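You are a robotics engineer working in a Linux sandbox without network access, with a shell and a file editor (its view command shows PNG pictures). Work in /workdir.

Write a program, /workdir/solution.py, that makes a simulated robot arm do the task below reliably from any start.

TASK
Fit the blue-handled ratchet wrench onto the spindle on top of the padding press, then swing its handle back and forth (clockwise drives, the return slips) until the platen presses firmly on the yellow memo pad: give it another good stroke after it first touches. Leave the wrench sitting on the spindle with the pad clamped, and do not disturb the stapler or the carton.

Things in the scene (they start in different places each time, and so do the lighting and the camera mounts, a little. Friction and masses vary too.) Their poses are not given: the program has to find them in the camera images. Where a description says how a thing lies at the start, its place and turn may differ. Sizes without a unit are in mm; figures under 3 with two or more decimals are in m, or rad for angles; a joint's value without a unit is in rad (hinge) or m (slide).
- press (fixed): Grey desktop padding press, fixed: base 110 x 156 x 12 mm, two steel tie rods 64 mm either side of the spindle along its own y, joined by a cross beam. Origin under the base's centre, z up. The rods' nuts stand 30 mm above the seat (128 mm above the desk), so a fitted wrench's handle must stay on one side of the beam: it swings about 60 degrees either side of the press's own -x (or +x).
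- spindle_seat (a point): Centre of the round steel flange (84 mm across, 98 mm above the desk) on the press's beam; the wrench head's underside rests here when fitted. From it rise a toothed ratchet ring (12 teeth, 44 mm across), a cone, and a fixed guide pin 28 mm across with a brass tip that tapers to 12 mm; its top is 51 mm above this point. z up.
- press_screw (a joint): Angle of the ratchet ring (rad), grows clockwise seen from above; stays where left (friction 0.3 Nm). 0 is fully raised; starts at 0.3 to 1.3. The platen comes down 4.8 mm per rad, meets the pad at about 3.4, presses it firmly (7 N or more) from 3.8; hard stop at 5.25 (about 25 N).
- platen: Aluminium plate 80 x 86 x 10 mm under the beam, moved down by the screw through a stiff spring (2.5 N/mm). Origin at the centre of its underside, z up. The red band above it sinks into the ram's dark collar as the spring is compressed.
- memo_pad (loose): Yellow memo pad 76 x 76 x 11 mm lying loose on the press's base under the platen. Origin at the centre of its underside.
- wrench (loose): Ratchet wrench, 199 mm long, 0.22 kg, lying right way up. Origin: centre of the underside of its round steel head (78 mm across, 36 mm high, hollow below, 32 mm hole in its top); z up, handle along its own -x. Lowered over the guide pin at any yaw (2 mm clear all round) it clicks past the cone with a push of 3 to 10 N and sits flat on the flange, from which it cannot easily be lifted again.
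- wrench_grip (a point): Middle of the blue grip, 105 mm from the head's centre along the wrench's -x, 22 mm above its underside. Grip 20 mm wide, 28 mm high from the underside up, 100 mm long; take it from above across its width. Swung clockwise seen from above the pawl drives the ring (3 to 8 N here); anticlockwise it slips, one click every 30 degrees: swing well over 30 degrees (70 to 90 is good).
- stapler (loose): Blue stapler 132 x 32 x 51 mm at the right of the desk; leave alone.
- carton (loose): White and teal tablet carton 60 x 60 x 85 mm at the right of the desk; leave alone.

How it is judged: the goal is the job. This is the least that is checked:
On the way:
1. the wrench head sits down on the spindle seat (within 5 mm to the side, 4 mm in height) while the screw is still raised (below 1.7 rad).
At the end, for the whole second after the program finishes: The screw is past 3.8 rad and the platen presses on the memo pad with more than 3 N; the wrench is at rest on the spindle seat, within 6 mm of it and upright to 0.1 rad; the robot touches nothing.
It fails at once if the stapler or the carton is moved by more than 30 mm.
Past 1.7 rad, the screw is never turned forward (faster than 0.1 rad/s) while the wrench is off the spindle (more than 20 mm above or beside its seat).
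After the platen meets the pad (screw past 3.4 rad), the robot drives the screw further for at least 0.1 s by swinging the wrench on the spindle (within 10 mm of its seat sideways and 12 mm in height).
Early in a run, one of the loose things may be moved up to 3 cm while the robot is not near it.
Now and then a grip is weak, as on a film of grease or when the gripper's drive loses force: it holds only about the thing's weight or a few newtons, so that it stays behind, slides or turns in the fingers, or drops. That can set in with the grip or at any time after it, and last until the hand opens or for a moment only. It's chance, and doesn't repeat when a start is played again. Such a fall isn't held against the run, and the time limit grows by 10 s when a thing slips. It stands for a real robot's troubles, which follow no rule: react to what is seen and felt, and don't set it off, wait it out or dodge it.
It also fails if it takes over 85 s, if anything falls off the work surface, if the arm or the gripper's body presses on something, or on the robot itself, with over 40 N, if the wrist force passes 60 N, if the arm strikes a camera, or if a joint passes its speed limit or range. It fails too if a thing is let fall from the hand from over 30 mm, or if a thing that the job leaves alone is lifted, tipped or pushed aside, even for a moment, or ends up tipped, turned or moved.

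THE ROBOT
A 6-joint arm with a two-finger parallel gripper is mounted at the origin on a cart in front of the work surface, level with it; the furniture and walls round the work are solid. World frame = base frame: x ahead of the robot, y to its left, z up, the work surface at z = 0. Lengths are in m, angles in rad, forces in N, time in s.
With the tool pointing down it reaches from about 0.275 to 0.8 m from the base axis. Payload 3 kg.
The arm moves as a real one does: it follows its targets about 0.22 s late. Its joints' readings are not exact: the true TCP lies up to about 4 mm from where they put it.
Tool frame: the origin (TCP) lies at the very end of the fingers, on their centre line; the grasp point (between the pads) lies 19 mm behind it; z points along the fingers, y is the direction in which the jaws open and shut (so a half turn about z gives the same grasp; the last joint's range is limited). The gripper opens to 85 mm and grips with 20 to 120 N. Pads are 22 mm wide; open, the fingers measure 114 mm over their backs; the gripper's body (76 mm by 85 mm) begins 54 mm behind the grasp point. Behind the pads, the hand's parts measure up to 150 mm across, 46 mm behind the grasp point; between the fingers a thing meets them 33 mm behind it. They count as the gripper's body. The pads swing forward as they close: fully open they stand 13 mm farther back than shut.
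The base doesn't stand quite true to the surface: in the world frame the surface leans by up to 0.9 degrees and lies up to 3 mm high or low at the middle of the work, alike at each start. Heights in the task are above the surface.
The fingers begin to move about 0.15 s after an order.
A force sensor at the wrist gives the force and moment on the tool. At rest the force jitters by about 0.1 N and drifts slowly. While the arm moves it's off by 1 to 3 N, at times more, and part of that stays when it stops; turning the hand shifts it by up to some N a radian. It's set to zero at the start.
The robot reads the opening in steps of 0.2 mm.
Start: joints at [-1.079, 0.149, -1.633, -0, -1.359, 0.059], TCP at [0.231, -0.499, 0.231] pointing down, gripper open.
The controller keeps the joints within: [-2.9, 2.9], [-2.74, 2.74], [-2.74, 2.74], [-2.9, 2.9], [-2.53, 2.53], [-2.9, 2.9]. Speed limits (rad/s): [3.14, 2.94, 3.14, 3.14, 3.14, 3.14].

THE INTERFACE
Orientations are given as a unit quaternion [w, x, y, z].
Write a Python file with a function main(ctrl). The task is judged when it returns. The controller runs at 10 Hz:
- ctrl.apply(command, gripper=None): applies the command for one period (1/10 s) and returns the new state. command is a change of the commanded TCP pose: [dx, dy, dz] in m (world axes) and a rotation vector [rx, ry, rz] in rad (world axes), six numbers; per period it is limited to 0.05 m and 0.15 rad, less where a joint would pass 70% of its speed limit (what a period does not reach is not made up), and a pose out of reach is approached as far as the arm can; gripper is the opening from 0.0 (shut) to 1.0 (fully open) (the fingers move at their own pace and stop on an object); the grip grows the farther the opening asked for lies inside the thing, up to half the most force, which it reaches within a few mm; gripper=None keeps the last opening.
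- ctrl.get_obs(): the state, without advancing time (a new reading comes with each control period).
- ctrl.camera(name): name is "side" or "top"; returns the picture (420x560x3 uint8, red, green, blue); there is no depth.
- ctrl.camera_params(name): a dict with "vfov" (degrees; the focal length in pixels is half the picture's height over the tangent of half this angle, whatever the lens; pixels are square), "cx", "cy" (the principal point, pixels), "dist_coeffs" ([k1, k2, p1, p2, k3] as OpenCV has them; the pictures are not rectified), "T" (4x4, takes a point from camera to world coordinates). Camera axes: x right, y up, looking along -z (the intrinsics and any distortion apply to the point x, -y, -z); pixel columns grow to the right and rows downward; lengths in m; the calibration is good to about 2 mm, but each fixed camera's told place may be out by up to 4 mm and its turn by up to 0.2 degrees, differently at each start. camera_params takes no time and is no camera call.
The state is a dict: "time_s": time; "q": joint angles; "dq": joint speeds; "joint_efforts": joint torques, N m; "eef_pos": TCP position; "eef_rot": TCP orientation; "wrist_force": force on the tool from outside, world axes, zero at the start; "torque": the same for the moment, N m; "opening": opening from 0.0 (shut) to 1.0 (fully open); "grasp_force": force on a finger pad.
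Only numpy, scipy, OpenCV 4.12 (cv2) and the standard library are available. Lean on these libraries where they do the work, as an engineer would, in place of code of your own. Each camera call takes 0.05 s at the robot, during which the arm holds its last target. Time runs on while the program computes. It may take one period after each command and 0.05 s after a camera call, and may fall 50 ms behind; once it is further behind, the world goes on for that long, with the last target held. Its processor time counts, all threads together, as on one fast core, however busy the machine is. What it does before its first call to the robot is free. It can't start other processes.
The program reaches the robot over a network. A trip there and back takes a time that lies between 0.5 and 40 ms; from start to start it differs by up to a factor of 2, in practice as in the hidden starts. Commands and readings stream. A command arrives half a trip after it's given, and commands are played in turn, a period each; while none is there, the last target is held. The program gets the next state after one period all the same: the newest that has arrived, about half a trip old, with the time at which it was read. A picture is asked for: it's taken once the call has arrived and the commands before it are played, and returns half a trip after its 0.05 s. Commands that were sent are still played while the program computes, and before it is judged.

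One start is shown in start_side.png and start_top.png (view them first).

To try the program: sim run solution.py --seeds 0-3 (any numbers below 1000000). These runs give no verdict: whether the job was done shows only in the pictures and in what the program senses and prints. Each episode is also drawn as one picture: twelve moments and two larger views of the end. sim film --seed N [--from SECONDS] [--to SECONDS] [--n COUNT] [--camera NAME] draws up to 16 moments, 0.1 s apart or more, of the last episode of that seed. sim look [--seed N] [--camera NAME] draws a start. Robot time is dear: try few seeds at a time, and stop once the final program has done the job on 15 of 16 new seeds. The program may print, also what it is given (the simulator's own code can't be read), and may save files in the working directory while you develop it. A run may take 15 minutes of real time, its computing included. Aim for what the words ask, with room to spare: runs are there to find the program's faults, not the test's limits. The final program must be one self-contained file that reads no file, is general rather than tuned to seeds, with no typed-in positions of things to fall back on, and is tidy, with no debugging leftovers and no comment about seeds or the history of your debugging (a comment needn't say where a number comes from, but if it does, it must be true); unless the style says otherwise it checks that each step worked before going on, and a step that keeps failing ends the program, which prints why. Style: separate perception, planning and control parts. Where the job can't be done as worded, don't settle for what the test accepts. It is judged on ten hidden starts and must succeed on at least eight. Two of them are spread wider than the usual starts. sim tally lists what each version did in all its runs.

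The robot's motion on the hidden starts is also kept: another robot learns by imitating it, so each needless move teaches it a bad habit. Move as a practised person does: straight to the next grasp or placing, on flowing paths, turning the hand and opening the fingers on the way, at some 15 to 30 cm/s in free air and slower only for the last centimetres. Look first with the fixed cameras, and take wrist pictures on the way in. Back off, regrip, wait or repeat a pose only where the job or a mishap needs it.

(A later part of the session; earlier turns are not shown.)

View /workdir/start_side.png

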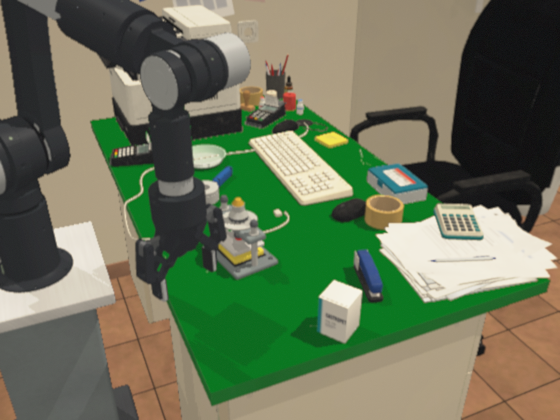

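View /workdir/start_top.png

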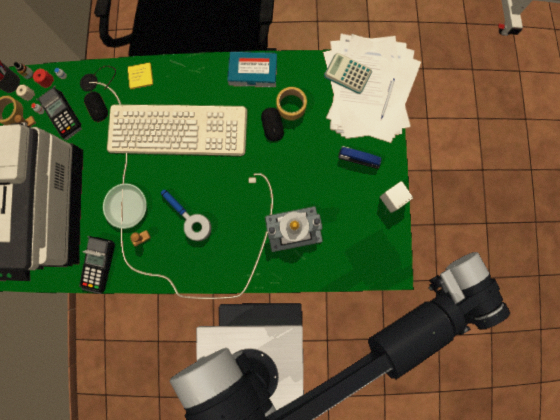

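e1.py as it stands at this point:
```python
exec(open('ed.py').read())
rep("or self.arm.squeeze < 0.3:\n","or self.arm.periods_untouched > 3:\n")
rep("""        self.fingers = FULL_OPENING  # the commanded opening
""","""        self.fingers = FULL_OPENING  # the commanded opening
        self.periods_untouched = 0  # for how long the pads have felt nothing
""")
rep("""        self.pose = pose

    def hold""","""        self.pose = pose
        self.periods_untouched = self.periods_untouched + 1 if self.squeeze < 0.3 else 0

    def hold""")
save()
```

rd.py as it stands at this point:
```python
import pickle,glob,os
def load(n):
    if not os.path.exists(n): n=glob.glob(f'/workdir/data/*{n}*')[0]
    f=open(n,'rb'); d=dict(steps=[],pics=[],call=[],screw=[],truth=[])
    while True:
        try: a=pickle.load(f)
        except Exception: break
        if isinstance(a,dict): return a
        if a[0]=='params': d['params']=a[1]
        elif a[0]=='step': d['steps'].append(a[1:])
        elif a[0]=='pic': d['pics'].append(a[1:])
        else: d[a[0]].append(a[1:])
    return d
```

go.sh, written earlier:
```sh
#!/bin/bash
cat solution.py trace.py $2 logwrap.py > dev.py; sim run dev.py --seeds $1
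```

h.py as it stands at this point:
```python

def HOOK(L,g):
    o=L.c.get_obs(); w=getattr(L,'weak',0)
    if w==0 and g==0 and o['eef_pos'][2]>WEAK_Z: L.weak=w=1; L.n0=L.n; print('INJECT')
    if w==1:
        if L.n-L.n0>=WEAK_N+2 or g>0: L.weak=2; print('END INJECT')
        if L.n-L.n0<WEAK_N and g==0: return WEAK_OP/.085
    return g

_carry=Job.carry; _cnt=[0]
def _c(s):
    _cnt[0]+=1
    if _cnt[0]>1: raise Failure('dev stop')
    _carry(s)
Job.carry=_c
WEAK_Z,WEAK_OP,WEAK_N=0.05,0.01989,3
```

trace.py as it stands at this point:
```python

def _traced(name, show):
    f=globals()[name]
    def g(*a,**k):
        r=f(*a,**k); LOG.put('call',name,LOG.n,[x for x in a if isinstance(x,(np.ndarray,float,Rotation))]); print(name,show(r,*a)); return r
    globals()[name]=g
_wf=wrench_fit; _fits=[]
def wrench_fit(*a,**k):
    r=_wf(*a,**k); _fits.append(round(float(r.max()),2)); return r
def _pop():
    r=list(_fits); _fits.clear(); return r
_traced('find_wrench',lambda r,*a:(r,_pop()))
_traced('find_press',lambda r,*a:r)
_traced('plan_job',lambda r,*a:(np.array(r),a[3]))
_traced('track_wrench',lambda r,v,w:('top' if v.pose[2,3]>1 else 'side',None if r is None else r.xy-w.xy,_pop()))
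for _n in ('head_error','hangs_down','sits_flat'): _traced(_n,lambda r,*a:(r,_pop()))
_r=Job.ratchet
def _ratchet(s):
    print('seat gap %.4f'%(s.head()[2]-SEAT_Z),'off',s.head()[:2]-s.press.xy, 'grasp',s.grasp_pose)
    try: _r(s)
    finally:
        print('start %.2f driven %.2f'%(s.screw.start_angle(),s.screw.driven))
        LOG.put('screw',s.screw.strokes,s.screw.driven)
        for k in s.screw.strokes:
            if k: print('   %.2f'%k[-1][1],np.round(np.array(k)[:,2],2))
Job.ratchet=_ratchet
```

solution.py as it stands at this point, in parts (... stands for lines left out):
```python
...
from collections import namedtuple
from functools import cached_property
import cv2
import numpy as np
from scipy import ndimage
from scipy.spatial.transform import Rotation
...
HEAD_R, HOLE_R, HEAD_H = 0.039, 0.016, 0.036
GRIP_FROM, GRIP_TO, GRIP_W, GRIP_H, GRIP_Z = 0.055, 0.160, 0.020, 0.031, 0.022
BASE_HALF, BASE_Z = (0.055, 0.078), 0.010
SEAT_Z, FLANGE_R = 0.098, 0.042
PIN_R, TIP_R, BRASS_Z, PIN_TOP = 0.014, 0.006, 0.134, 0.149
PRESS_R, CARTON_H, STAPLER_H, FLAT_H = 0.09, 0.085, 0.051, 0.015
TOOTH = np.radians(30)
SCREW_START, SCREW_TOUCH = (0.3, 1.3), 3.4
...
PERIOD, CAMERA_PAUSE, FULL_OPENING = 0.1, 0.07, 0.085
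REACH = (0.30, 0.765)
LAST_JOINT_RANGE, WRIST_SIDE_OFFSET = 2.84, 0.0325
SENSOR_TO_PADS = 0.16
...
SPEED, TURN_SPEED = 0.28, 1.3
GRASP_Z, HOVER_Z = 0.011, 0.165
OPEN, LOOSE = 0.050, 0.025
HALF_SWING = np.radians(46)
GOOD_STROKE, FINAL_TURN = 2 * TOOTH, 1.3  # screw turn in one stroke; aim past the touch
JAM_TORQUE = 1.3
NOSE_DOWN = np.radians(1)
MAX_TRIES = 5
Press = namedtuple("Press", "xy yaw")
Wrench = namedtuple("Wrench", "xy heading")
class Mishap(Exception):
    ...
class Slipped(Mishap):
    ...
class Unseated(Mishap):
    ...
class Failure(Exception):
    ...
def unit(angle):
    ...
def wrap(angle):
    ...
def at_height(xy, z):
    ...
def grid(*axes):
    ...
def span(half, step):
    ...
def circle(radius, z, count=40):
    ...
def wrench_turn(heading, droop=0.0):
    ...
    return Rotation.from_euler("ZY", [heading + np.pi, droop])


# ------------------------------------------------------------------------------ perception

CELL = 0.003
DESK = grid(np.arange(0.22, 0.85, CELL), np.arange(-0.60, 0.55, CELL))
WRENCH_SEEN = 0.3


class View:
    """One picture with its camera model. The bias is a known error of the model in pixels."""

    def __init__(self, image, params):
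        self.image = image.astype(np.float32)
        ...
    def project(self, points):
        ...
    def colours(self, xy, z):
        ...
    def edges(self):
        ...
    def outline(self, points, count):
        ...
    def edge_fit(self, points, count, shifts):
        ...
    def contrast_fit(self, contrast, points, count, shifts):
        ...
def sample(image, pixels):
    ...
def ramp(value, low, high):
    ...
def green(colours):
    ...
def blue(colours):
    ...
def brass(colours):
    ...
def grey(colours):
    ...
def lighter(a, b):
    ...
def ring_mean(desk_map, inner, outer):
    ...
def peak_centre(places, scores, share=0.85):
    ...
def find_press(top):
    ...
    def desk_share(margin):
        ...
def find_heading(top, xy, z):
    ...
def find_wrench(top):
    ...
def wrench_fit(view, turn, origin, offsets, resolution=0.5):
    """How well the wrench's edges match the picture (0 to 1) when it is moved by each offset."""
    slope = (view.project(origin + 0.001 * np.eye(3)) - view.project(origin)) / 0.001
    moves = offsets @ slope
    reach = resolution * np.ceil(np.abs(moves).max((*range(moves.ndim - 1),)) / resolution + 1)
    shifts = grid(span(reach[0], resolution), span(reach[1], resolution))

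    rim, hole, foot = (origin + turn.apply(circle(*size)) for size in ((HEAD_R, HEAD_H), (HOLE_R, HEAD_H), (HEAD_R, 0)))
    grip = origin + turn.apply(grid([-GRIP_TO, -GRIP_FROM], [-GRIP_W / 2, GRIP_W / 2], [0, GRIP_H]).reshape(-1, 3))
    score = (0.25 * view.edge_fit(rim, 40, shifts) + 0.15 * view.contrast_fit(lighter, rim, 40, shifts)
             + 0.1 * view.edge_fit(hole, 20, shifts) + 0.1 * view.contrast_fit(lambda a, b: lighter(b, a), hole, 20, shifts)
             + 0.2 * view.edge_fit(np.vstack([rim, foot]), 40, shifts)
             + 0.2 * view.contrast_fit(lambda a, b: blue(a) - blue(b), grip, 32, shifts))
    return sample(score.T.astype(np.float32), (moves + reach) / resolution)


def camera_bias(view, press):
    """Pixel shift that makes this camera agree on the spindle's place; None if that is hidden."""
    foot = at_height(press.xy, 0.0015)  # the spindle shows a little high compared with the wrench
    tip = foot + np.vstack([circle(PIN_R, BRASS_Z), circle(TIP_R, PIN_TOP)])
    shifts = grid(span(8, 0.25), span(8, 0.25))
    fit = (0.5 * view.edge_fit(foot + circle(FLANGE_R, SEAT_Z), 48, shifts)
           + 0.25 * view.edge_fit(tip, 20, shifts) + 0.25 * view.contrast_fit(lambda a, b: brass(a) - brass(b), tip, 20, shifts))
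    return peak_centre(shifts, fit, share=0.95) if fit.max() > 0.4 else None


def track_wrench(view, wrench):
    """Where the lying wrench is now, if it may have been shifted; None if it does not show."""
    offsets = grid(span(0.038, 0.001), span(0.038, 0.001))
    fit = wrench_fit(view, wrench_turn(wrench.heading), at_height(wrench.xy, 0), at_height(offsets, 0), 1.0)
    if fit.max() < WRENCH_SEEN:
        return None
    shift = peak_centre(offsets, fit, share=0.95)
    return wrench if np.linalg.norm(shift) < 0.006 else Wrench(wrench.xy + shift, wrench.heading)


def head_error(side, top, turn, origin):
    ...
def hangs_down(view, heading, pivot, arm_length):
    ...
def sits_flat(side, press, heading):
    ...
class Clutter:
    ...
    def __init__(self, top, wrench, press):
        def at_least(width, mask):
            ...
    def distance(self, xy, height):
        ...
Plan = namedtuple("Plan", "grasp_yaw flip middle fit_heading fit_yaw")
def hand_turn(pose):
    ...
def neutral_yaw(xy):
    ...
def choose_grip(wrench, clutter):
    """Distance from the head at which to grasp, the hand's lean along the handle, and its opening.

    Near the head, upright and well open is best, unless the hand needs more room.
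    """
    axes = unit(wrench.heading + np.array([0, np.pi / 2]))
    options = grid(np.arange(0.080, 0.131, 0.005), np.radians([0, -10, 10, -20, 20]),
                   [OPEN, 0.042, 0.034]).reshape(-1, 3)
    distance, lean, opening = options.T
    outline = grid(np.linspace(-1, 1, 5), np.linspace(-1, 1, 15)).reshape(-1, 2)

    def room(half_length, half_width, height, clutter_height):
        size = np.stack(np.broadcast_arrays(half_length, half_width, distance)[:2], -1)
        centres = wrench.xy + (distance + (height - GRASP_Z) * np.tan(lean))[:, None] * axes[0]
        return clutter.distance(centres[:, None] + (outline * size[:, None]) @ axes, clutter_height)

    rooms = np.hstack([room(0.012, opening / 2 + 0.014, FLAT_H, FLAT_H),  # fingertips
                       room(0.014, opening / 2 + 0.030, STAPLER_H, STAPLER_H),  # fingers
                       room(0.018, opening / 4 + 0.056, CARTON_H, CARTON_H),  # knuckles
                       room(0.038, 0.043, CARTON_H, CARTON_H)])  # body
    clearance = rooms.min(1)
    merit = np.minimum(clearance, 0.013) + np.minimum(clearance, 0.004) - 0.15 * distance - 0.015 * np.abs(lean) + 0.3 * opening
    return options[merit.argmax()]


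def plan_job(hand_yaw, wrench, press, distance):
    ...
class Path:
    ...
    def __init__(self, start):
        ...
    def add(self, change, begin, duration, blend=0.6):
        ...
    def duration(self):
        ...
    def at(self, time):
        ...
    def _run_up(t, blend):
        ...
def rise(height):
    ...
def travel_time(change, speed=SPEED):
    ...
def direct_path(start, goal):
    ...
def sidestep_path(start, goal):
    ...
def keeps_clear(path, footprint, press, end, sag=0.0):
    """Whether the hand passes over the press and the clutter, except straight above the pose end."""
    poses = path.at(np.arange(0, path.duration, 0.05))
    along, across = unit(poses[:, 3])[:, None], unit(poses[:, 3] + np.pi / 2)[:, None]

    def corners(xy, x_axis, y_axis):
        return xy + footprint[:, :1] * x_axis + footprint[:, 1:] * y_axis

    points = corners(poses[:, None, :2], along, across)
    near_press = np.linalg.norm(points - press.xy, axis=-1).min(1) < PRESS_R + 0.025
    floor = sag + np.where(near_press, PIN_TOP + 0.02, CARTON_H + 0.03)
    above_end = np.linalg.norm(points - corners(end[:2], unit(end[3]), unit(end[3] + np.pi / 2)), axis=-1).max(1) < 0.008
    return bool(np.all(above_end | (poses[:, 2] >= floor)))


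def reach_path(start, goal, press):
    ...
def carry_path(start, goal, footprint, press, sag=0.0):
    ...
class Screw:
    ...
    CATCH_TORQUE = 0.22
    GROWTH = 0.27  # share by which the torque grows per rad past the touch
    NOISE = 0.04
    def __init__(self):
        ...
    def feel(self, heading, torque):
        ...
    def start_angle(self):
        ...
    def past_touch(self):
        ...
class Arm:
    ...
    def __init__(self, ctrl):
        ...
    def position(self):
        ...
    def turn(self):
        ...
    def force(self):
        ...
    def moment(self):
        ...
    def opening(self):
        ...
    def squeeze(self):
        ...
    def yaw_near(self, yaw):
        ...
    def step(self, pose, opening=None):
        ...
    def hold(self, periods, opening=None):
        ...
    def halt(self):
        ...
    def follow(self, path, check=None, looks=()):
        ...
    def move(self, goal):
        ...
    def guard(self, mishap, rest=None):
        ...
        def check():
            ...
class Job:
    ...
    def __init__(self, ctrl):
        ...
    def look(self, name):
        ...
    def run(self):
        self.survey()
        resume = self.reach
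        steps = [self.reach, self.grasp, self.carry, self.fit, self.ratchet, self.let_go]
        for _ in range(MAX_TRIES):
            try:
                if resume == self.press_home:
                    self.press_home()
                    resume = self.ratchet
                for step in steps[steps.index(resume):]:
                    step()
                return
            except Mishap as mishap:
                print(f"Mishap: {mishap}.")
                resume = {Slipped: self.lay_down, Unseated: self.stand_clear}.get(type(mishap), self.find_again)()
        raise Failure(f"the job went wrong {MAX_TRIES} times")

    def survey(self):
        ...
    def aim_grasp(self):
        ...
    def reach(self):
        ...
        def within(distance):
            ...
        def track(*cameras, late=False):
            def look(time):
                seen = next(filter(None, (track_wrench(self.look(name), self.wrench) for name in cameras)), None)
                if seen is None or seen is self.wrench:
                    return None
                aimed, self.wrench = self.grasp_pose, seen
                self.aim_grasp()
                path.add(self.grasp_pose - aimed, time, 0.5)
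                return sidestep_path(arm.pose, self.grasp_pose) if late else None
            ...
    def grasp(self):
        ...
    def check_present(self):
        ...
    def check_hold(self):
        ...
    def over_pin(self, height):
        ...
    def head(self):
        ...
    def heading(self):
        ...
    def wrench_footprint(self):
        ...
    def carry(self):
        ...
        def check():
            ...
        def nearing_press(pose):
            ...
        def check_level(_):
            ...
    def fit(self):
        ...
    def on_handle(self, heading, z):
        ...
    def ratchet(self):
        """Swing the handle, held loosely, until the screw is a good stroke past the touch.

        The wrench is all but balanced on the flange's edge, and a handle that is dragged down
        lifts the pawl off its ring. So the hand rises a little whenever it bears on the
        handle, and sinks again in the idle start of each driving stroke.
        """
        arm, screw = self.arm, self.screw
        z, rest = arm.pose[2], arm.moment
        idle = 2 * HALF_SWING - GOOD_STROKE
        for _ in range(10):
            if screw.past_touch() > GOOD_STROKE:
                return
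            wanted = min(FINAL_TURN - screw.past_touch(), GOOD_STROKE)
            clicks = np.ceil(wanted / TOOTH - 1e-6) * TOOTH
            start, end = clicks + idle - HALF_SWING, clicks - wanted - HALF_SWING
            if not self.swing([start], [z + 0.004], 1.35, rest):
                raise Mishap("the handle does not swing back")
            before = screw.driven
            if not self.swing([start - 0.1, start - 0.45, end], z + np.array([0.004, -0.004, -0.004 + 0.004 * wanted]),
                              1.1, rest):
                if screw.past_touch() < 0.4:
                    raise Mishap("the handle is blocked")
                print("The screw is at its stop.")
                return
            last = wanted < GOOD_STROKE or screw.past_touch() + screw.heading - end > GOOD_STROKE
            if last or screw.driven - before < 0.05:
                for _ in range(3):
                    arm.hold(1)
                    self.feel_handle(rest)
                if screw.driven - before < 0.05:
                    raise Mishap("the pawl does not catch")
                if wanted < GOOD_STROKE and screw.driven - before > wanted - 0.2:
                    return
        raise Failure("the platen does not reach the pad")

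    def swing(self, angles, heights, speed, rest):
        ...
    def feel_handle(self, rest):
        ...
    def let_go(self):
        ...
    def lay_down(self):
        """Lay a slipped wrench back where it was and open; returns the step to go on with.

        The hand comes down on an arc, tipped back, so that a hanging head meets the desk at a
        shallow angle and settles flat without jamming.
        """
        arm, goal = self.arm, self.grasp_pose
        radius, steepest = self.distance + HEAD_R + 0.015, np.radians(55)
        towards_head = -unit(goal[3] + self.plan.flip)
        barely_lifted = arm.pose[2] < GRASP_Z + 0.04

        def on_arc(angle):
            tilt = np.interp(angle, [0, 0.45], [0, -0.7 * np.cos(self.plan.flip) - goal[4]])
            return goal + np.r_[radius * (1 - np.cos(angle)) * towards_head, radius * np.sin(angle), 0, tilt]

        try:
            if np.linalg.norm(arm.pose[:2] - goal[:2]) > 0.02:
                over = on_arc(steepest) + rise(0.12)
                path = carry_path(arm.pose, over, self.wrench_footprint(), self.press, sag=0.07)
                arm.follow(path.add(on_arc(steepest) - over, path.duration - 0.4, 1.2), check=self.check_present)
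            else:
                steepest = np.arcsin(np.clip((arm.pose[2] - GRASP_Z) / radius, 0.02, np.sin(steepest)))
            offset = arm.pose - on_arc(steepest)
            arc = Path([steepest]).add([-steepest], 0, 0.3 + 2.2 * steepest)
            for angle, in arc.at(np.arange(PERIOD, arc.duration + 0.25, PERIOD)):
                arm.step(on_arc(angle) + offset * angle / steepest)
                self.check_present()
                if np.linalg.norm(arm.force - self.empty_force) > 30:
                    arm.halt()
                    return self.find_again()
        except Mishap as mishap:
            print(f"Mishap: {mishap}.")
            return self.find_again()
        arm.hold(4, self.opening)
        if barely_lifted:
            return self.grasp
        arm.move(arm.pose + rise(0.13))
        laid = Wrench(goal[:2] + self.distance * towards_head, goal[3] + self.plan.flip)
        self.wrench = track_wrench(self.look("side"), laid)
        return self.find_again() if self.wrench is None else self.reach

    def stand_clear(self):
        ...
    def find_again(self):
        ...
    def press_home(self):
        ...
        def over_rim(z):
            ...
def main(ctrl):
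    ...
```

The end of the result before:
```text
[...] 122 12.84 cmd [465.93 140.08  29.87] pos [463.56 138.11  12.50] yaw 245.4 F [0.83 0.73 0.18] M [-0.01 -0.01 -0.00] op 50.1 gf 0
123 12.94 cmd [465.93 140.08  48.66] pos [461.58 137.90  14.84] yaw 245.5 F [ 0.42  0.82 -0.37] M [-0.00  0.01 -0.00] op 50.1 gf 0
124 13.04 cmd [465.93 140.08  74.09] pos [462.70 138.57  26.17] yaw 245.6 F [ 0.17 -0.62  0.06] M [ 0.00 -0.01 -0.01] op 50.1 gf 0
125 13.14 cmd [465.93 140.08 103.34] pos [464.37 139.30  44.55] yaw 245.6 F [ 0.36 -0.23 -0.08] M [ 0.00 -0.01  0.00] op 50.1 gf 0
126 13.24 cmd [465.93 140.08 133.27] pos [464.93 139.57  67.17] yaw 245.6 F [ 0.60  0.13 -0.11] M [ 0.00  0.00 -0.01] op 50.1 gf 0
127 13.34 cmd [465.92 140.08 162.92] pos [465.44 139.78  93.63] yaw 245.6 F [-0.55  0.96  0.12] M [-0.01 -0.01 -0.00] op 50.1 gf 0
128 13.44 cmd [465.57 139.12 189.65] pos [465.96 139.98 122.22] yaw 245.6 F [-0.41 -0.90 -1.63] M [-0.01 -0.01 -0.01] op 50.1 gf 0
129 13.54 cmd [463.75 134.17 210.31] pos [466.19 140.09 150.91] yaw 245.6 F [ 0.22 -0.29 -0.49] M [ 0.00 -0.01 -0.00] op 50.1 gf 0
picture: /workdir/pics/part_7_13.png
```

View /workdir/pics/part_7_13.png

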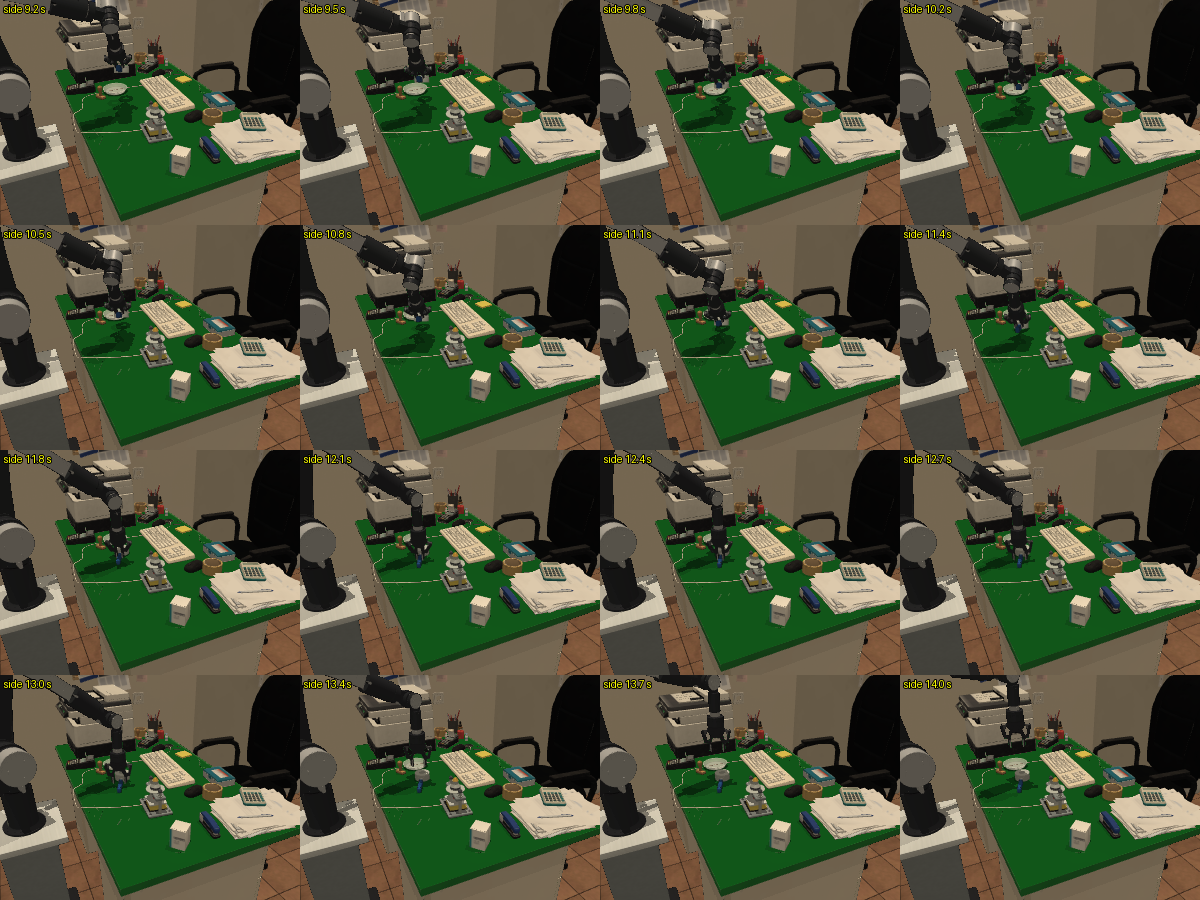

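```bash
cd /workdir && cat > e1.py <<'E'
exec(open('ed.py').read())
rep("""        arm, goal = self.arm, self.grasp_pose
""","""        arm, lifted = self.arm, self.arm.pose[2] - self.grasp_pose[2]
        goal = self.grasp_pose + rise(min(0.014, lifted / 3))  # the handle may have sunk in the pads
""")
rep("""        barely_lifted = arm.pose[2] < GRASP_Z + 0.04
""","")
rep("np.clip((arm.pose[2] - GRASP_Z) / radius","np.clip((arm.pose[2] - goal[2]) / radius")
rep("""        if barely_lifted:
            return self.grasp
        arm.move(arm.pose + rise(0.13))
""","""        if lifted < 0.04:
            arm.move(self.grasp_pose)
            return self.grasp
        arm.move(arm.pose + rise(0.12))
""")
rep("self.empty_force) > 30:","self.empty_force) > 25:")
save()
E
python e1.py; (cat weak2.py stop.py; echo "WEAK_Z,WEAK_OP,WEAK_N=0.05,0.01989,3") > h.py; ./go.sh 13-14 h.py | cut -c1-170
```

```text
seed 13: ran (16.98 s, 0.05 s of it while the program computed)
  peaks (forces smoothed over 0.04 s; joint_speed as a share of its limit): {'wrist_N': 19.63, 'joint_speed': 0.5}
  printed:
    log /workdir/data/r27248_38690.pkl
    [0 0.1s] find_press Press(xy=array([ 0.5502, -0.1154]), yaw=np.float64(-0.12044648963351876))
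    [0 0.1s] find_wrench (Wrench(xy=array([0.5057, 0.2448]), heading=np.float64(-1.9875296372637261)), [0.84])
    [0 0.2s] plan_job (array([-1.9875,  0.    , -0.1204,  0.6824,  0.6824]), np.float64(0.08))
    [20 2.3s] track_wrench ('top', array([-0.0068, -0.0283]), [0.79])
    [26 3.0s] track_wrench ('side', array([0., 0.]), [0.6])
    [30 3.4s] track_wrench ('side', array([0., 0.]), [0.51])
    [48 5.2s] INJECT
    [53 5.7s] END INJECT
    [61 6.6s] hangs_down (np.True_, [0.15, 0.15, 0.16, 0.3, 0.54])
    [61 6.6s] Mishap: the wrench has swung down in the fingers.
    [131 13.7s] track_wrench ('side', array([0.0085, 0.0031]), [0.5])
    [131 13.7s] plan_job (array([-1.9875,  0.    , -0.1204,  0.6824,  0.6824]), np.float64(0.08))
    [132 13.9s] track_wrench ('top', array([-0.0067, -0.0096]), [0.32])
    [133 14.1s] track_wrench ('side', array([0.0068, 0.0101]), [0.49])
    [137 14.6s] track_wrench ('side', array([0., 0.]), [0.5])
    [148 15.7s] Stopped: dev stop.
seed 14: ran (13.22 s, 0.11 s of it while the program computed)
  peaks (forces smoothed over 0.04 s; joint_speed as a share of its limit): {'wrist_N': 16.14, 'joint_speed': 0.22}
  printed:
    log /workdir/data/r27249_1519.pkl
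    [0 0.1s] find_press Press(xy=array([ 0.6355, -0.2507]), yaw=np.float64(0.1840972130660051))
    [0 0.1s] find_wrench (Wrench(xy=array([ 0.5643, -0.0616]), heading=np.float64(1.1876696095966135)), [0.76])
    [0 0.2s] plan_job (array([1.1877, 0.    , 0.1841, 0.9869, 0.9869]), np.float64(0.08))
    [17 2.0s] track_wrench ('top', array([0., 0.]), [0.64])
    [23 2.6s] track_wrench ('side', array([ 0.0217, -0.0048]), [0.58])
    [27 3.1s] track_wrench ('side', array([0., 0.]), [0.67])
    [45 4.9s] INJECT
    [46 5.1s] hangs_down (False, [0.37])
    [50 5.5s] END INJECT
    [51 5.6s] Mishap: the wrench has left the fingers.
    [76 8.2s] find_wrench (Wrench(xy=array([ 0.5998, -0.0521]), heading=np.float64(1.2058321149798057)), [0.7])
    [76 8.2s] plan_job (array([1.2058, 0.    , 0.1841, 0.9869, 0.9869]), np.float64(0.08))
    [88 9.5s] track_wrench ('top', array([0., 0.]), [0.61])
    [94 10.2s] track_wrench ('side', array([0., 0.]), [0.56])
    [98 10.7s] track_wrench ('side', array([0., 0.]), [0.64])
    [110 11.9s] Stopped: dev stop.
seed 13 drawn, picture: /workdir/pics/film_33_13.png
seed 14 drawn, picture: /workdir/pics/film_33_14.png
2 run
```

```bash
cd /workdir && cat > t16.py <<'E'
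from solution import *
from rd import load
import glob,sys
np.set_printoptions(precision=1,suppress=True)
for name in sorted(sum([glob.glob(f'data/{a}*') for a in sys.argv[1:]],[])):
    d=load(name); P=d['params']; top=View(d['pics'][0][2],P['top']); press=find_press(top); w=find_wrench(top)
    B=[b for b in [camera_bias(View(x[2],P['side']),press) for x in d['pics'] if x[0]=='side'] if b is not None]
    ns={c[1]:c[0] for c in d['call'] if c[0] in('track_wrench','find_wrench')}; out=[]
    for cam,n,im,o in d['pics'][2:]:
        if n not in ns: continue
        v=View(im,P[cam]); v.bias=B[0]*(cam=='side')
        if any(c[1]==n and c[0]=='find_wrench' for c in d['call']): w=find_wrench(v) or w; continue
        offs=grid(span(0.038,0.001),span(0.038,0.001)); f=wrench_fit(v,wrench_turn(w.heading),at_height(w.xy,0),at_height(offs,0),1.0)
        sh=peak_centre(offs,f,.95); out.append('%s %.2f/%.2f %s'%(cam,f.max(),f[38,38],sh*1e3)); w=track_wrench(v,w) or w
    print(name[5:11],' | '.join(out))
E
python t16.py r266 r268 r2699 r271 r272
```

```text
r26617 top 0.49/0.49 [0.  0.5] | side 0.52/0.50 [ 0.5 -3.8] | side 0.64/0.23 [-14.4  -9.3]
r26652 top 0.78/0.20 [19.2  7.9] | side 0.57/0.57 [1.  0.5] | side 0.57/0.57 [0.9 0.5]
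r26653 top 0.77/0.77 [-0.2 -0.3] | side 0.54/0.49 [ 0.4 -3.4] | side 0.54/0.50 [ 0.2 -3.1]
r26690 top 0.74/0.74 [ 0.9 -0.1] | side 0.67/0.56 [ 1.5 -3.1] | side 0.64/0.16 [ 6.  18.8]
r26849 top 0.82/0.82 [ 0.2 -0. ] | side 0.57/0.57 [ 0.4 -0.3] | side 0.57/0.57 [ 0.4 -0.3]
r26998 top 0.78/0.78 [-0.2 -0.5] | side 0.55/0.19 [-14.9   7.3] | side 0.60/0.60 [-0.1 -1.4] | top 0.77/0.77 [ 0.1 -0.3] | side 0.51/0.50 [-1.8 -2.1] | side 0.57/0.57 [-1.1 -1.6]
r27142 top 0.79/0.10 [ -6.8 -28.3] | side 0.60/0.60 [ 0.2 -0.7] | side 0.51/0.51 [ 0.3 -0.8] | top 0.84/0.84 [ 0.1 -0.3] | side 0.64/0.64 [-0. -1.] | side 0.57/0.57 [-0.4 -2.3]
r27197 top 0.79/0.10 [ -6.8 -28.3] | side 0.60/0.60 [ 0.2 -0.8] | side 0.51/0.51 [ 0.3 -1. ] | top 0.81/0.81 [ 0.1 -0.6] | side 0.60/0.59 [ 0.3 -3.3] | side 0.50/0.49 [ 1.2 -1.6]
r27248 top 0.79/0.10 [ -6.8 -28.3] | side 0.60/0.60 [ 0.2 -0.7] | side 0.51/0.51 [ 0.3 -0.8] | side 0.50/0.24 [8.5 3.1] | top 0.32/0.15 [-6.7 -9.6] | side 0.49/0.29 [ 6.8 10.1] | side 0.50/0.50 [-0.2  0.1]
r27249 top 0.64/0.64 [-0.   0.1] | side 0.58/0.14 [21.7 -4.8] | side 0.67/0.67 [ 0.1 -0.3] | top 0.61/0.61 [-0.2  1.2] | side 0.56/0.56 [0.  0.1] | side 0.64/0.64 [-0.1  0.1]
```

```bash
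cd /workdir && cat > e1.py <<'E'
exec(open('ed.py').read())
rep("WRENCH_SEEN = 0.3\n","WRENCH_SEEN = 0.3  # least match that counts as the wrench\nTRACKED = {\"side\": WRENCH_SEEN, \"top\": 0.42}  # more from above, where the arm may half hide it\n")
rep("def track_wrench(view, wrench):","def track_wrench(view, wrench, least=WRENCH_SEEN):")
rep("""    if fit.max() < WRENCH_SEEN:
        return None
    shift""","""    if fit.max() < least:
        return None
    shift""")
rep("""                seen = next(filter(None, (track_wrench(self.look(name), self.wrench) for name in cameras)), None)
""","""                sightings = (track_wrench(self.look(name), self.wrench, TRACKED[name]) for name in cameras)
                seen = next(filter(None, sightings), None)
""")
rep("""    rim, hole, foot = (origin + turn.apply(circle(*size)) for size in ((HEAD_R, HEAD_H), (HOLE_R, HEAD_H), (HEAD_R, 0)))
    grip = origin + turn.apply(grid([-GRIP_TO, -GRIP_FROM], [-GRIP_W / 2, GRIP_W / 2], [0, GRIP_H]).reshape(-1, 3))
    score = (0.25 * view.edge_fit(rim, 40, shifts) + 0.15 * view.contrast_fit(lighter, rim, 40, shifts)
             + 0.1 * view.edge_fit(hole, 20, shifts) + 0.1 * view.contrast_fit(lambda a, b: lighter(b, a), hole, 20, shifts)
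""","""    box = grid([-GRIP_TO, -GRIP_FROM], [-GRIP_W / 2, GRIP_W / 2], [0, GRIP_H]).reshape(-1, 3)
    rim, hole, foot, grip = (origin + turn.apply(part) for part in (
        circle(HEAD_R, HEAD_H), circle(HOLE_R, HEAD_H), circle(HEAD_R, 0), box))
    score = (0.25 * view.edge_fit(rim, 40, shifts)
             + 0.15 * view.contrast_fit(lighter, rim, 40, shifts)
             + 0.1 * view.edge_fit(hole, 20, shifts)
             + 0.1 * view.contrast_fit(lambda a, b: lighter(b, a), hole, 20, shifts)
""")
rep("""           + 0.25 * view.edge_fit(tip, 20, shifts) + 0.25 * view.contrast_fit""","""           + 0.25 * view.edge_fit(tip, 20, shifts)
           + 0.25 * view.contrast_fit""")
rep("""    merit = np.minimum(clearance, 0.013) + np.minimum(clearance, 0.004) - 0.15 * distance - 0.015 * np.abs(lean) + 0.3 * opening
""","""    merit = (np.minimum(clearance, 0.013) + np.minimum(clearance, 0.004)
             - 0.15 * distance - 0.015 * np.abs(lean) + 0.3 * opening)
""")
rep("""            if not self.swing([start - 0.1, start - 0.45, end], z + np.array([0.004, -0.004, -0.004 + 0.004 * wanted]),
                              1.1, rest):
""","""            heights = z + 0.004 * np.array([1, -1, wanted - 1])
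            if not self.swing([start - 0.1, start - 0.45, end], heights, 1.1, rest):
""")
rep("""        for _ in range(MAX_TRIES):
            try:
                if resume == self.press_home:
                    self.press_home()
                    resume = self.ratchet
                for step in steps[steps.index(resume):]:
                    step()
                return
""","""        after_hang_up = [self.press_home, self.ratchet, self.let_go]
        for _ in range(MAX_TRIES):
            try:
                for step in steps[steps.index(resume):] if resume in steps else after_hang_up:
                    step()
                return
""")
save()
E
python e1.py; sed -i "s/lambda r,v,w:('top'/lambda r,v,w,*a:('top'/" trace.py; awk 'length>120{print FILENAME": "FNR": "length}' solution.py; python -m pyflakes solution.py 2>/dev/null; python - <<'E'
import ast,re
s=open('/workdir/solution.py').read(); t=ast.parse(s)
names=set()
for n in ast.walk(t):
    if isinstance(n,(ast.FunctionDef,ast.ClassDef)): names.add(n.name)
    if isinstance(n,ast.Name) and n.id.isupper(): names.add(n.id)
print([n for n in names if len(re.findall(r'\b'+n+r'\b',s))<2])
E
sed -n '/^class Job/,$p' solution.py
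```

```text
solution.py: 477: 121
['main']
class Job:
    """The steps of the task, each with its check, and the ways to recover."""

    def __init__(self, ctrl):
        self.ctrl, self.arm = ctrl, Arm(ctrl)
        self.home = self.arm.pose.copy()
        self.press = self.side_bias = self.wrench = self.clutter = None
        self.plan = self.distance = self.grasp_pose = self.opening = self.empty_force = None
        self.head_in_hand = None  # the head's centre in the tool frame
        self.axis = None  # the spindle's place as the arm's own readings have it
        self.screw = Screw()

    def look(self, name):
        view = View(self.ctrl.camera(name), self.ctrl.camera_params(name))
        self.arm.state = self.ctrl.get_obs()
        if name == "side":
            if self.side_bias is None:
                self.side_bias = camera_bias(view, self.press)
            if self.side_bias is not None:
                view.bias = self.side_bias
        return view

    def run(self):
        self.survey()
        resume = self.reach
        steps = [self.reach, self.grasp, self.carry, self.fit, self.ratchet, self.let_go]
        after_hang_up = [self.press_home, self.ratchet, self.let_go]
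        for _ in range(MAX_TRIES):
            try:
                for step in steps[steps.index(resume):] if resume in steps else after_hang_up:
                    step()
                return
            except Mishap as mishap:
                print(f"Mishap: {mishap}.")
                resume = {Slipped: self.lay_down, Unseated: self.stand_clear}.get(type(mishap), self.find_again)()
        raise Failure(f"the job went wrong {MAX_TRIES} times")

    def survey(self):
        top = self.look("top")
        self.press, self.wrench = find_press(top), find_wrench(top)
        if self.press is None or self.wrench is None:
            raise Failure(f"the {'press' if self.press is None else 'wrench'} is not to be seen")
        self.clutter = Clutter(top, self.wrench, self.press)
        self.axis = self.press.xy
        self.look("side")

    def aim_grasp(self):
        self.distance, lean, self.opening = choose_grip(self.wrench, self.clutter)
        self.arm.fingers = self.opening
        xy = self.wrench.xy + self.distance * unit(self.wrench.heading)
        if self.plan is None:
            self.plan = plan_job(self.arm.pose[3], self.wrench, self.press, self.distance)
        yaw = neutral_yaw(xy) + np.clip(self.plan.grasp_yaw - neutral_yaw(xy), -LAST_JOINT_RANGE, LAST_JOINT_RANGE)
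        self.grasp_pose = np.r_[xy, GRASP_Z, yaw, -lean * np.cos(self.plan.flip)]

    def reach(self):
        """Reach for the grip, looking on the way in case the wrench has been shifted."""
        arm, self.plan = self.arm, None
        self.aim_grasp()
        path = reach_path(arm.pose, self.grasp_pose, self.press)

        def within(distance):
            return lambda pose: np.linalg.norm(pose[:3] - self.grasp_pose[:3]) < distance

        def track(*cameras, late=False):
            def look(time):
                sightings = (track_wrench(self.look(name), self.wrench, TRACKED[name]) for name in cameras)
                seen = next(filter(None, sightings), None)
                if seen is None or seen is self.wrench:
                    return None
                aimed, self.wrench = self.grasp_pose, seen
                self.aim_grasp()
                path.add(self.grasp_pose - aimed, time, 0.5)
                return sidestep_path(arm.pose, self.grasp_pose) if late else None
            return look

        guard = arm.guard(Mishap("the hand met something on its way to the wrench"))
        try:
            arm.follow(path, guard, [(within(0.30), track("top")), (within(0.16), track("side", "top")),
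                                     (within(0.07), track("side", late=True))])
            for _ in range(1 if self.opening == OPEN else 3):  # where room is tight, settle and feel
                arm.hold(1)
                guard()
        except Mishap:
            if arm.position[2] > GRASP_Z + 0.010:
                raise
            print("A fingertip rests on something flat: grasping a little higher.")
            self.grasp_pose[2] = arm.position[2] + 0.004
            arm.step(self.grasp_pose)
            arm.hold(2)

    def grasp(self):
        arm = self.arm
        self.empty_force = arm.force
        for period in range(8):
            # The pads swing forward as they close: ease the hand up to make room for that.
            arm.step(self.grasp_pose + rise(0.003 * (period > 0)), 0.0)
            if arm.squeeze > 40:
                break
        if abs(arm.opening - GRIP_W) > 0.005:
            raise Mishap("the fingers did not close on the grip")
        self.check_hold()
        head = at_height(arm.position[:2] - self.distance * unit(self.heading()), 0)
        self.head_in_hand = arm.turn.inv().apply(head - arm.position)

    def check_present(self):
        if self.arm.opening < GRIP_W - 0.008 or self.arm.periods_untouched > 3:
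            raise Mishap("the wrench has left the fingers")

    def check_hold(self):
        self.check_present()
        if self.arm.squeeze < 25 or self.arm.opening > GRIP_W + 0.004:
            raise Slipped("the grip has gone weak")

    def over_pin(self, height):
        """Hand pose that puts the underside of the head on the spindle's axis at this height."""
        # A slight tip towards the head makes sure that its far side, with the pawl, goes right down.
        pose = np.r_[0, 0, 0, self.plan.fit_yaw, self.grasp_pose[4] + NOSE_DOWN * np.cos(self.plan.flip)]
        pose[:3] = at_height(self.press.xy, height) - hand_turn(pose).apply(self.head_in_hand)
        return pose

    def head(self):
        return self.arm.position + self.arm.turn.apply(self.head_in_hand)

    def heading(self):
        return self.arm.yaw_near(self.arm.pose[3]) + self.plan.flip

    def wrench_footprint(self):
        along = np.array([-HEAD_R, 0, GRIP_TO / 2, GRIP_TO]) - self.distance
        return grid(along * np.cos(self.plan.flip), [-HEAD_R, HEAD_R]).reshape(-1, 2)

    def carry(self):
        arm = self.arm
        path = carry_path(arm.pose, self.over_pin(HOVER_Z), self.wrench_footprint(), self.press)
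        guard = arm.guard(Slipped("the wrench met something on its way"), self.empty_force)

        def check():
            self.check_hold()
            if self.head()[2] > 0.005:
                guard()

        def nearing_press(pose):
            head = pose[:3] + hand_turn(pose).apply(self.head_in_hand)
            return head[2] > 0.12 and np.linalg.norm(head[:2] - self.press.xy) < 0.19

        def check_level(_):
            side = self.look("side")
            pivot = self.head() + at_height(self.distance * unit(self.heading()), GRIP_Z)
            if hangs_down(side, self.heading(), pivot, self.distance):
                raise Slipped("the wrench has swung down in the fingers")

        arm.follow(path, check=check, looks=[(nearing_press, check_level)])
        arm.hold(2)

    def fit(self):
        """Line the head up on the pin by sight, lower it by feel and loosen the fingers."""
        arm = self.arm
        side, top = self.look("side"), self.look("top")
        self.check_hold()
        error = head_error(side, top, wrench_turn(self.heading(), NOSE_DOWN), self.head())
        if error is None:
            raise Slipped("the wrench is not where it was in the fingers")
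        self.head_in_hand += arm.turn.inv().apply(error * [1, 1, 0])
        self.distance -= error[:2] @ unit(self.heading())

        rest = arm.force
        pose = self.over_pin(SEAT_Z + 0.020)
        self.axis = pose[:2] - self.distance * unit(self.plan.fit_heading)
        across = (pose - arm.pose) * [1, 1, 0, 1, 1]
        path = Path(arm.pose).add(across, 0, 0.4).add(pose - arm.pose - across, 0, 0.9, 0.4)
        descent = iter(path.at(np.arange(PERIOD, path.duration - 0.15, PERIOD)))
        for _ in range(60):
            self.check_present()
            push, gap = arm.force - rest, self.head()[2] - SEAT_Z
            if push[2] > 5 and gap > 0.030:
                arm.halt()
                raise Slipped("the head does not go over the pin")
            if (push[2] > 7 and gap < 0.005) or gap < -0.007:
                break
            pose = next(descent, None)
            if pose is None:
                sideways = np.linalg.norm(push[:2])
                yielding = push[:2] * np.clip(1.6e-4 * (sideways - 2.3), 0, 0.001) / max(sideways, 1e-6)
                sinking = np.clip(0.2 * gap, 0.001, 0.003) * np.clip(1 - (push[2] + sideways - 4) / 10, -0.3, 1)
                pose = arm.pose + np.r_[yielding, -sinking, 0, 0]
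            arm.step(pose)
        else:
            raise Mishap("the head sticks on the spindle")

        self.axis = arm.position[:2] - self.distance * unit(self.heading())
        z = arm.position[2] + 0.001
        arm.step(np.r_[arm.pose[:2], z, arm.pose[3:]], LOOSE)
        arm.hold(1)
        for _ in range(2):
            arm.step(self.on_handle(self.plan.fit_heading, z))
        if not sits_flat(self.look("side"), self.press, self.heading()):
            raise Unseated("the wrench has not clicked home")

    def on_handle(self, heading, z):
        return np.r_[self.axis + self.distance * unit(heading), z, heading - self.plan.flip, 0]

    def ratchet(self):
        """Swing the handle, held loosely, until the screw is a good stroke past the touch.

        The wrench is all but balanced on the flange's edge, and a handle that is dragged down
        lifts the pawl off its ring. So the hand rises a little whenever it bears on the
        handle, and sinks again in the idle start of each driving stroke.
        """
        arm, screw = self.arm, self.screw
        z, rest = arm.pose[2], arm.moment
        idle = 2 * HALF_SWING - GOOD_STROKE
        for _ in range(10):
            if screw.past_touch() > GOOD_STROKE:
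                return
            wanted = min(FINAL_TURN - screw.past_touch(), GOOD_STROKE)
            clicks = np.ceil(wanted / TOOTH - 1e-6) * TOOTH
            start, end = clicks + idle - HALF_SWING, clicks - wanted - HALF_SWING
            if not self.swing([start], [z + 0.004], 1.35, rest):
                raise Mishap("the handle does not swing back")
            before = screw.driven
            heights = z + 0.004 * np.array([1, -1, wanted - 1])
            if not self.swing([start - 0.1, start - 0.45, end], heights, 1.1, rest):
                if screw.past_touch() < 0.4:
                    raise Mishap("the handle is blocked")
                print("The screw is at its stop.")
                return
            last = wanted < GOOD_STROKE or screw.past_touch() + screw.heading - end > GOOD_STROKE
            if last or screw.driven - before < 0.05:
                for _ in range(3):
                    arm.hold(1)
                    self.feel_handle(rest)
                if screw.driven - before < 0.05:
                    raise Mishap("the pawl does not catch")
                if wanted < GOOD_STROKE and screw.driven - before > wanted - 0.2:
                    return
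        raise Failure("the platen does not reach the pad")

    def swing(self, angles, heights, speed, rest):
        """Swing the handle through angles from the middle of its range; False if it is stopped."""
        arm, middle = self.arm, self.plan.middle
        start = arm.pose[3] + self.plan.flip - middle
        change = angles[-1] - start
        if abs(change) < 0.05:
            return True
        swept, heights = np.abs(np.r_[start, angles] - start), np.r_[arm.pose[2], heights]
        path = Path([0]).add([change], 0, abs(change) / speed + 0.4, 0.4)
        for angle, in path.at(np.arange(PERIOD, path.duration + PERIOD / 2, PERIOD)):
            z = np.interp(abs(angle), swept, heights)
            arm.step(self.on_handle(middle + start + angle, z))
            if abs(self.feel_handle(rest)) > JAM_TORQUE:
                eased = self.on_handle(self.heading() - 0.08 * np.sign(change), z)
                for _ in range(3):
                    arm.step(eased)
                return False
        return True

    def feel_handle(self, rest):
        """Torque about the spindle, from the wrist's moment, which is steadier than its force."""
        moment, heading = self.arm.moment - rest, self.heading()
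        torque = moment[2] + self.distance * (moment[:2] @ unit(heading)) / SENSOR_TO_PADS
        lag = (self.arm.opening - LOOSE) / 2 / self.distance  # if the fingers are forced apart
        self.screw.feel(heading - self.plan.middle + lag, torque)
        return torque

    def let_go(self):
        """Ease the sprung handle back while the fingers open, and lift the hand off."""
        arm, heading = self.arm, self.heading() + 0.14
        arm.fingers = LOOSE + 0.014
        back = self.on_handle(heading, arm.pose[2]) - arm.pose
        arm.follow(Path(arm.pose).add(back, 0, 0.5).add(rise(0.07), 0.3, 0.8))
        if not sits_flat(self.look("side"), self.press, heading):
            raise Mishap("the wrench has not stayed on the seat")
        print(f"Done: the screw is about {self.screw.past_touch():.1f} rad past the platen's first touch.")

    def lay_down(self):
        """Lay a slipped wrench back where it was and open; returns the step to go on with.

        The hand comes down on an arc, tipped back, so that a hanging head meets the desk at a
        shallow angle and settles flat without jamming.
        """
        arm, lifted = self.arm, self.arm.pose[2] - self.grasp_pose[2]
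        goal = self.grasp_pose + rise(min(0.014, lifted / 3))  # the handle may have sunk in the pads
        radius, steepest = self.distance + HEAD_R + 0.015, np.radians(55)
        towards_head = -unit(goal[3] + self.plan.flip)

        def on_arc(angle):
            tilt = np.interp(angle, [0, 0.45], [0, -0.7 * np.cos(self.plan.flip) - goal[4]])
            return goal + np.r_[radius * (1 - np.cos(angle)) * towards_head, radius * np.sin(angle), 0, tilt]

        try:
            if np.linalg.norm(arm.pose[:2] - goal[:2]) > 0.02:
                over = on_arc(steepest) + rise(0.12)
                path = carry_path(arm.pose, over, self.wrench_footprint(), self.press, sag=0.07)
                arm.follow(path.add(on_arc(steepest) - over, path.duration - 0.4, 1.2), check=self.check_present)
            else:
                steepest = np.arcsin(np.clip((arm.pose[2] - goal[2]) / radius, 0.02, np.sin(steepest)))
            offset = arm.pose - on_arc(steepest)
            arc = Path([steepest]).add([-steepest], 0, 0.3 + 2.2 * steepest)
            for angle, in arc.at(np.arange(PERIOD, arc.duration + 0.25, PERIOD)):
                arm.step(on_arc(angle) + offset * angle / steepest)
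                self.check_present()
                if np.linalg.norm(arm.force - self.empty_force) > 25:
                    arm.halt()
                    return self.find_again()
        except Mishap as mishap:
            print(f"Mishap: {mishap}.")
            return self.find_again()
        arm.hold(4, self.opening)
        if lifted < 0.04:
            arm.move(self.grasp_pose)
            return self.grasp
        arm.move(arm.pose + rise(0.12))
        laid = Wrench(goal[:2] + self.distance * towards_head, goal[3] + self.plan.flip)
        self.wrench = track_wrench(self.look("side"), laid)
        return self.find_again() if self.wrench is None else self.reach

    def stand_clear(self):
        """Lift the hand off a wrench that hangs on the spindle; returns the step to go on with."""
        arm = self.arm
        self.wrench = Wrench(self.press.xy, self.heading())
        arm.fingers = LOOSE + 0.014
        arm.move(np.r_[arm.pose[:2], PIN_TOP + 0.035, arm.pose[3:]])
        return self.press_home

    def find_again(self):
        """Open, draw back out of the top camera's way and look; returns the step to go on with."""
        arm = self.arm
        arm.hold(3, self.opening)
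        away = np.r_[self.home[:2] - arm.pose[:2], 0, self.home[3] - arm.pose[3], 0]
        away *= min(0.4 / max(np.linalg.norm(away[:2]), 1e-6), 1)
        up = np.r_[0, 0, self.home[2] - arm.pose[2], 0, -arm.pose[4]]
        delay = max(0.1, (PIN_TOP - arm.pose[2]) / SPEED + 0.3)
        arm.follow(Path(arm.pose).add(up, 0, travel_time(up)).add(away, delay, travel_time(away)))
        while True:
            top = self.look("top")
            heading, shown = find_heading(top, self.press.xy, SEAT_Z - 0.01)
            if shown > 0.7:
                self.wrench = Wrench(self.press.xy, heading)
                return self.press_home
            self.wrench = find_wrench(top)
            if self.wrench is not None:
                return self.reach
            if np.allclose(arm.pose, self.home, atol=1e-3):
                raise Failure("the wrench is lost, or does not lie flat")
            arm.move(self.home)

    def press_home(self):
        """Push a wrench that hangs on the spindle down with the fingertips; take its handle again."""
        arm, heading = self.arm, self.wrench.heading
        flip = 0.0 if abs(wrap(heading - self.press.yaw)) < np.pi / 2 else np.pi
        middle = self.press.yaw + flip
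        heading = middle + wrap(heading - middle)
        self.plan = self.plan._replace(flip=flip, middle=middle)

        def over_rim(z):
            """Over the raised side of the head, which moves outwards as it comes down."""
            radius = np.interp(z, [PIN_TOP - 0.007, PIN_TOP + 0.016], [0.032, 0.018])
            return np.r_[self.axis - radius * unit(heading), z, heading - flip, 0]

        if not sits_flat(self.look("side"), self.press, heading):
            arm.fingers = 0.0
            arm.move(over_rim(PIN_TOP + 0.035))
            arm.hold(2)
            rest = arm.force
            for _ in range(40):
                push, gap = arm.force - rest, arm.position[2] - SEAT_Z - HEAD_H
                if (push[2] > 7 and gap < 0.008) or gap < -0.008 or np.linalg.norm(push) > 22:
                    break
                arm.step(over_rim(arm.pose[2] - np.clip(0.12 * gap, 0.0008, 0.003)))
            arm.halt()
            arm.move(np.r_[arm.pose[:2], PIN_TOP + 0.03, arm.pose[3:]])
        goal = self.on_handle(heading, SEAT_Z + GRASP_Z)
        arm.fingers = OPEN
        arm.follow(reach_path(arm.pose, goal, self.press), arm.guard(Mishap("the hand met the handle")))
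        arm.hold(5, LOOSE)
        if not sits_flat(self.look("side"), self.press, self.heading()):
            raise Mishap("the wrench does not sit flat on the seat")


def main(ctrl):
    try:
        Job(ctrl).run()
    except Failure as failure:
        print(f"Stopped: {failure}.")
```

```bash
cd /workdir && cat > e1.py <<'E'
exec(open('ed.py').read())
rep("""    above_end = np.linalg.norm(points - corners(end[:2], unit(end[3]), unit(end[3] + np.pi / 2)), axis=-1).max(1) < 0.008
""","""    end_points = corners(end[:2], unit(end[3]), unit(end[3] + np.pi / 2))
    above_end = np.linalg.norm(points - end_points, axis=-1).max(1) < 0.008
""")
rep('''    def fit(self):
        """Line the head up on the pin by sight, lower it by feel and loosen the fingers."""
        arm = self.arm
        side, top''','''    def line_up(self):
        """Correct the head's place in the hand by sight, just above the pin."""
        side, top''')
rep("self.head_in_hand += arm.turn.inv()","self.head_in_hand += self.arm.turn.inv()")
rep("""
        rest = arm.force
        pose = self.over_pin(SEAT_Z + 0.020)
""",'''
    def fit(self):
        """Lower the head over the pin, giving way sideways, until it bears on the seat."""
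        arm, rest = self.arm, self.arm.force
        pose = self.over_pin(SEAT_Z + 0.020)
''')
rep("""            if (push[2] > 7 and gap < 0.005) or gap < -0.007:
                break
""","""            if (push[2] > 7 and gap < 0.005) or gap < -0.007:
                return
""")
rep("""        else:
            raise Mishap("the head sticks on the spindle")

        self.axis""",'''        raise Mishap("the head sticks on the spindle")

    def loosen(self):
        """Loosen the fingers round the handle and see that the wrench stays seated by itself."""
        arm = self.arm
        self.axis''')
rep("self.carry, self.fit, self.ratchet","self.carry, self.line_up, self.fit, self.loosen, self.ratchet")
rep("""    def survey(self):
""",'''    def survey(self):
        """Find the things while the arm is still out of the cameras' way."""
''')
rep("""        self.look("side")

    def aim_grasp""","""        self.look("side")  # gives this camera's bias

    def aim_grasp""")
rep("""    def grasp(self):
""",'''    def grasp(self):
        """Close on the grip and note where the head lies in the hand."""
''')
rep("""    def carry(self):
""",'''    def carry(self):
        """Bring the head above the pin, watching for a slip all the way."""
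''')
rep("""    def on_handle(self, heading, z):
""",'''    def on_handle(self, heading, z):
        """Hand pose on the handle of the fitted wrench."""
''')
save()
E
python e1.py; awk 'length>120{print FILENAME": "FNR": "length}' solution.py; (cat weak.py; echo "WEAK_Z,WEAK_OP=0.17,0.0198") > h.py; ./go.sh 15 h.py | cut -c1-170
```

```text
seed 15: ran (35.93 s, 0.05 s of it while the program computed)
  peaks (forces smoothed over 0.04 s; joint_speed as a share of its limit): {'wrist_N': 31.77, 'joint_speed': 0.48}
  printed:
    log /workdir/data/r27340_25284.pkl
    [0 0.1s] find_press Press(xy=array([0.5401, 0.1307]), yaw=np.float64(-0.2279372863199354))
    [0 0.1s] find_wrench (Wrench(xy=array([ 0.557 , -0.1605]), heading=np.float64(2.3218376484098697)), [0.81])
    [0 0.2s] plan_job (array([-0.8198,  3.1416,  2.9137,  2.1108, -1.0308]), np.float64(0.08))
    [12 1.5s] track_wrench ('top', array([0., 0.]), [0.82])
    [18 2.1s] track_wrench ('side', array([0., 0.]), [0.61])
    [21 2.5s] track_wrench ('side', array([0., 0.]), [0.61])
    [44 4.9s] hangs_down (np.False_, [0.2, 0.19, 0.17, 0.12, 0.16])
    [45 5.0s] INJECT
    [55 6.1s] head_error (None, [0.15, 0.46])
    [55 6.1s] Mishap: the wrench is not where it was in the fingers.
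    [111 11.7s] END INJECT
    [125 13.2s] track_wrench ('side', array([0., 0.]), [0.59])
    [125 13.2s] plan_job (array([-0.8198,  3.1416,  2.9137,  2.1108, -1.0308]), np.float64(0.08))
    [126 13.4s] track_wrench ('top', array([0., 0.]), [0.53])
    [127 13.6s] track_wrench ('side', array([0., 0.]), [0.59])
    [131 14.0s] track_wrench ('side', array([0., 0.]), [0.59])
    [154 16.4s] hangs_down (False, [0.31])
    [165 17.7s] head_error (array([-0.0015,  0.0053, -0.0016]), [0.62, 0.61])
    [189 20.1s] sits_flat (np.True_, [0.49, 0.26, 0.21, 0.34])
    [189 20.1s] seat gap -0.0009 off [-0.0004 -0.0018] grasp [ 0.5024 -0.102   0.011  -0.8198  0.    ]
    [322 33.4s] start 1.34 driven 3.41
    [322 33.4s]    0.84 [0.69 0.64 0.66 0.63 0.66 0.63 0.59 0.57 0.57]
    [322 33.4s]    1.89 [0.65 0.74 0.72 0.71 0.7  0.68 0.66 0.66 0.61 0.58 0.58]
    [322 33.4s]    2.94 [0.7  0.75 0.78 0.76 0.76 0.77 0.75 0.72 0.72 0.69 0.69]
    [322 33.4s]    3.40 [0.87 0.85 0.8  0.78 0.78 0.81]
    [333 34.6s] sits_flat (np.True_, [0.48, 0.26, 0.16, 0.22])
    [333 34.6s] Done: the screw is about 1.3 rad past the platen's first touch.
seed 15 drawn, picture: /workdir/pics/film_34_15.png
1 run
```

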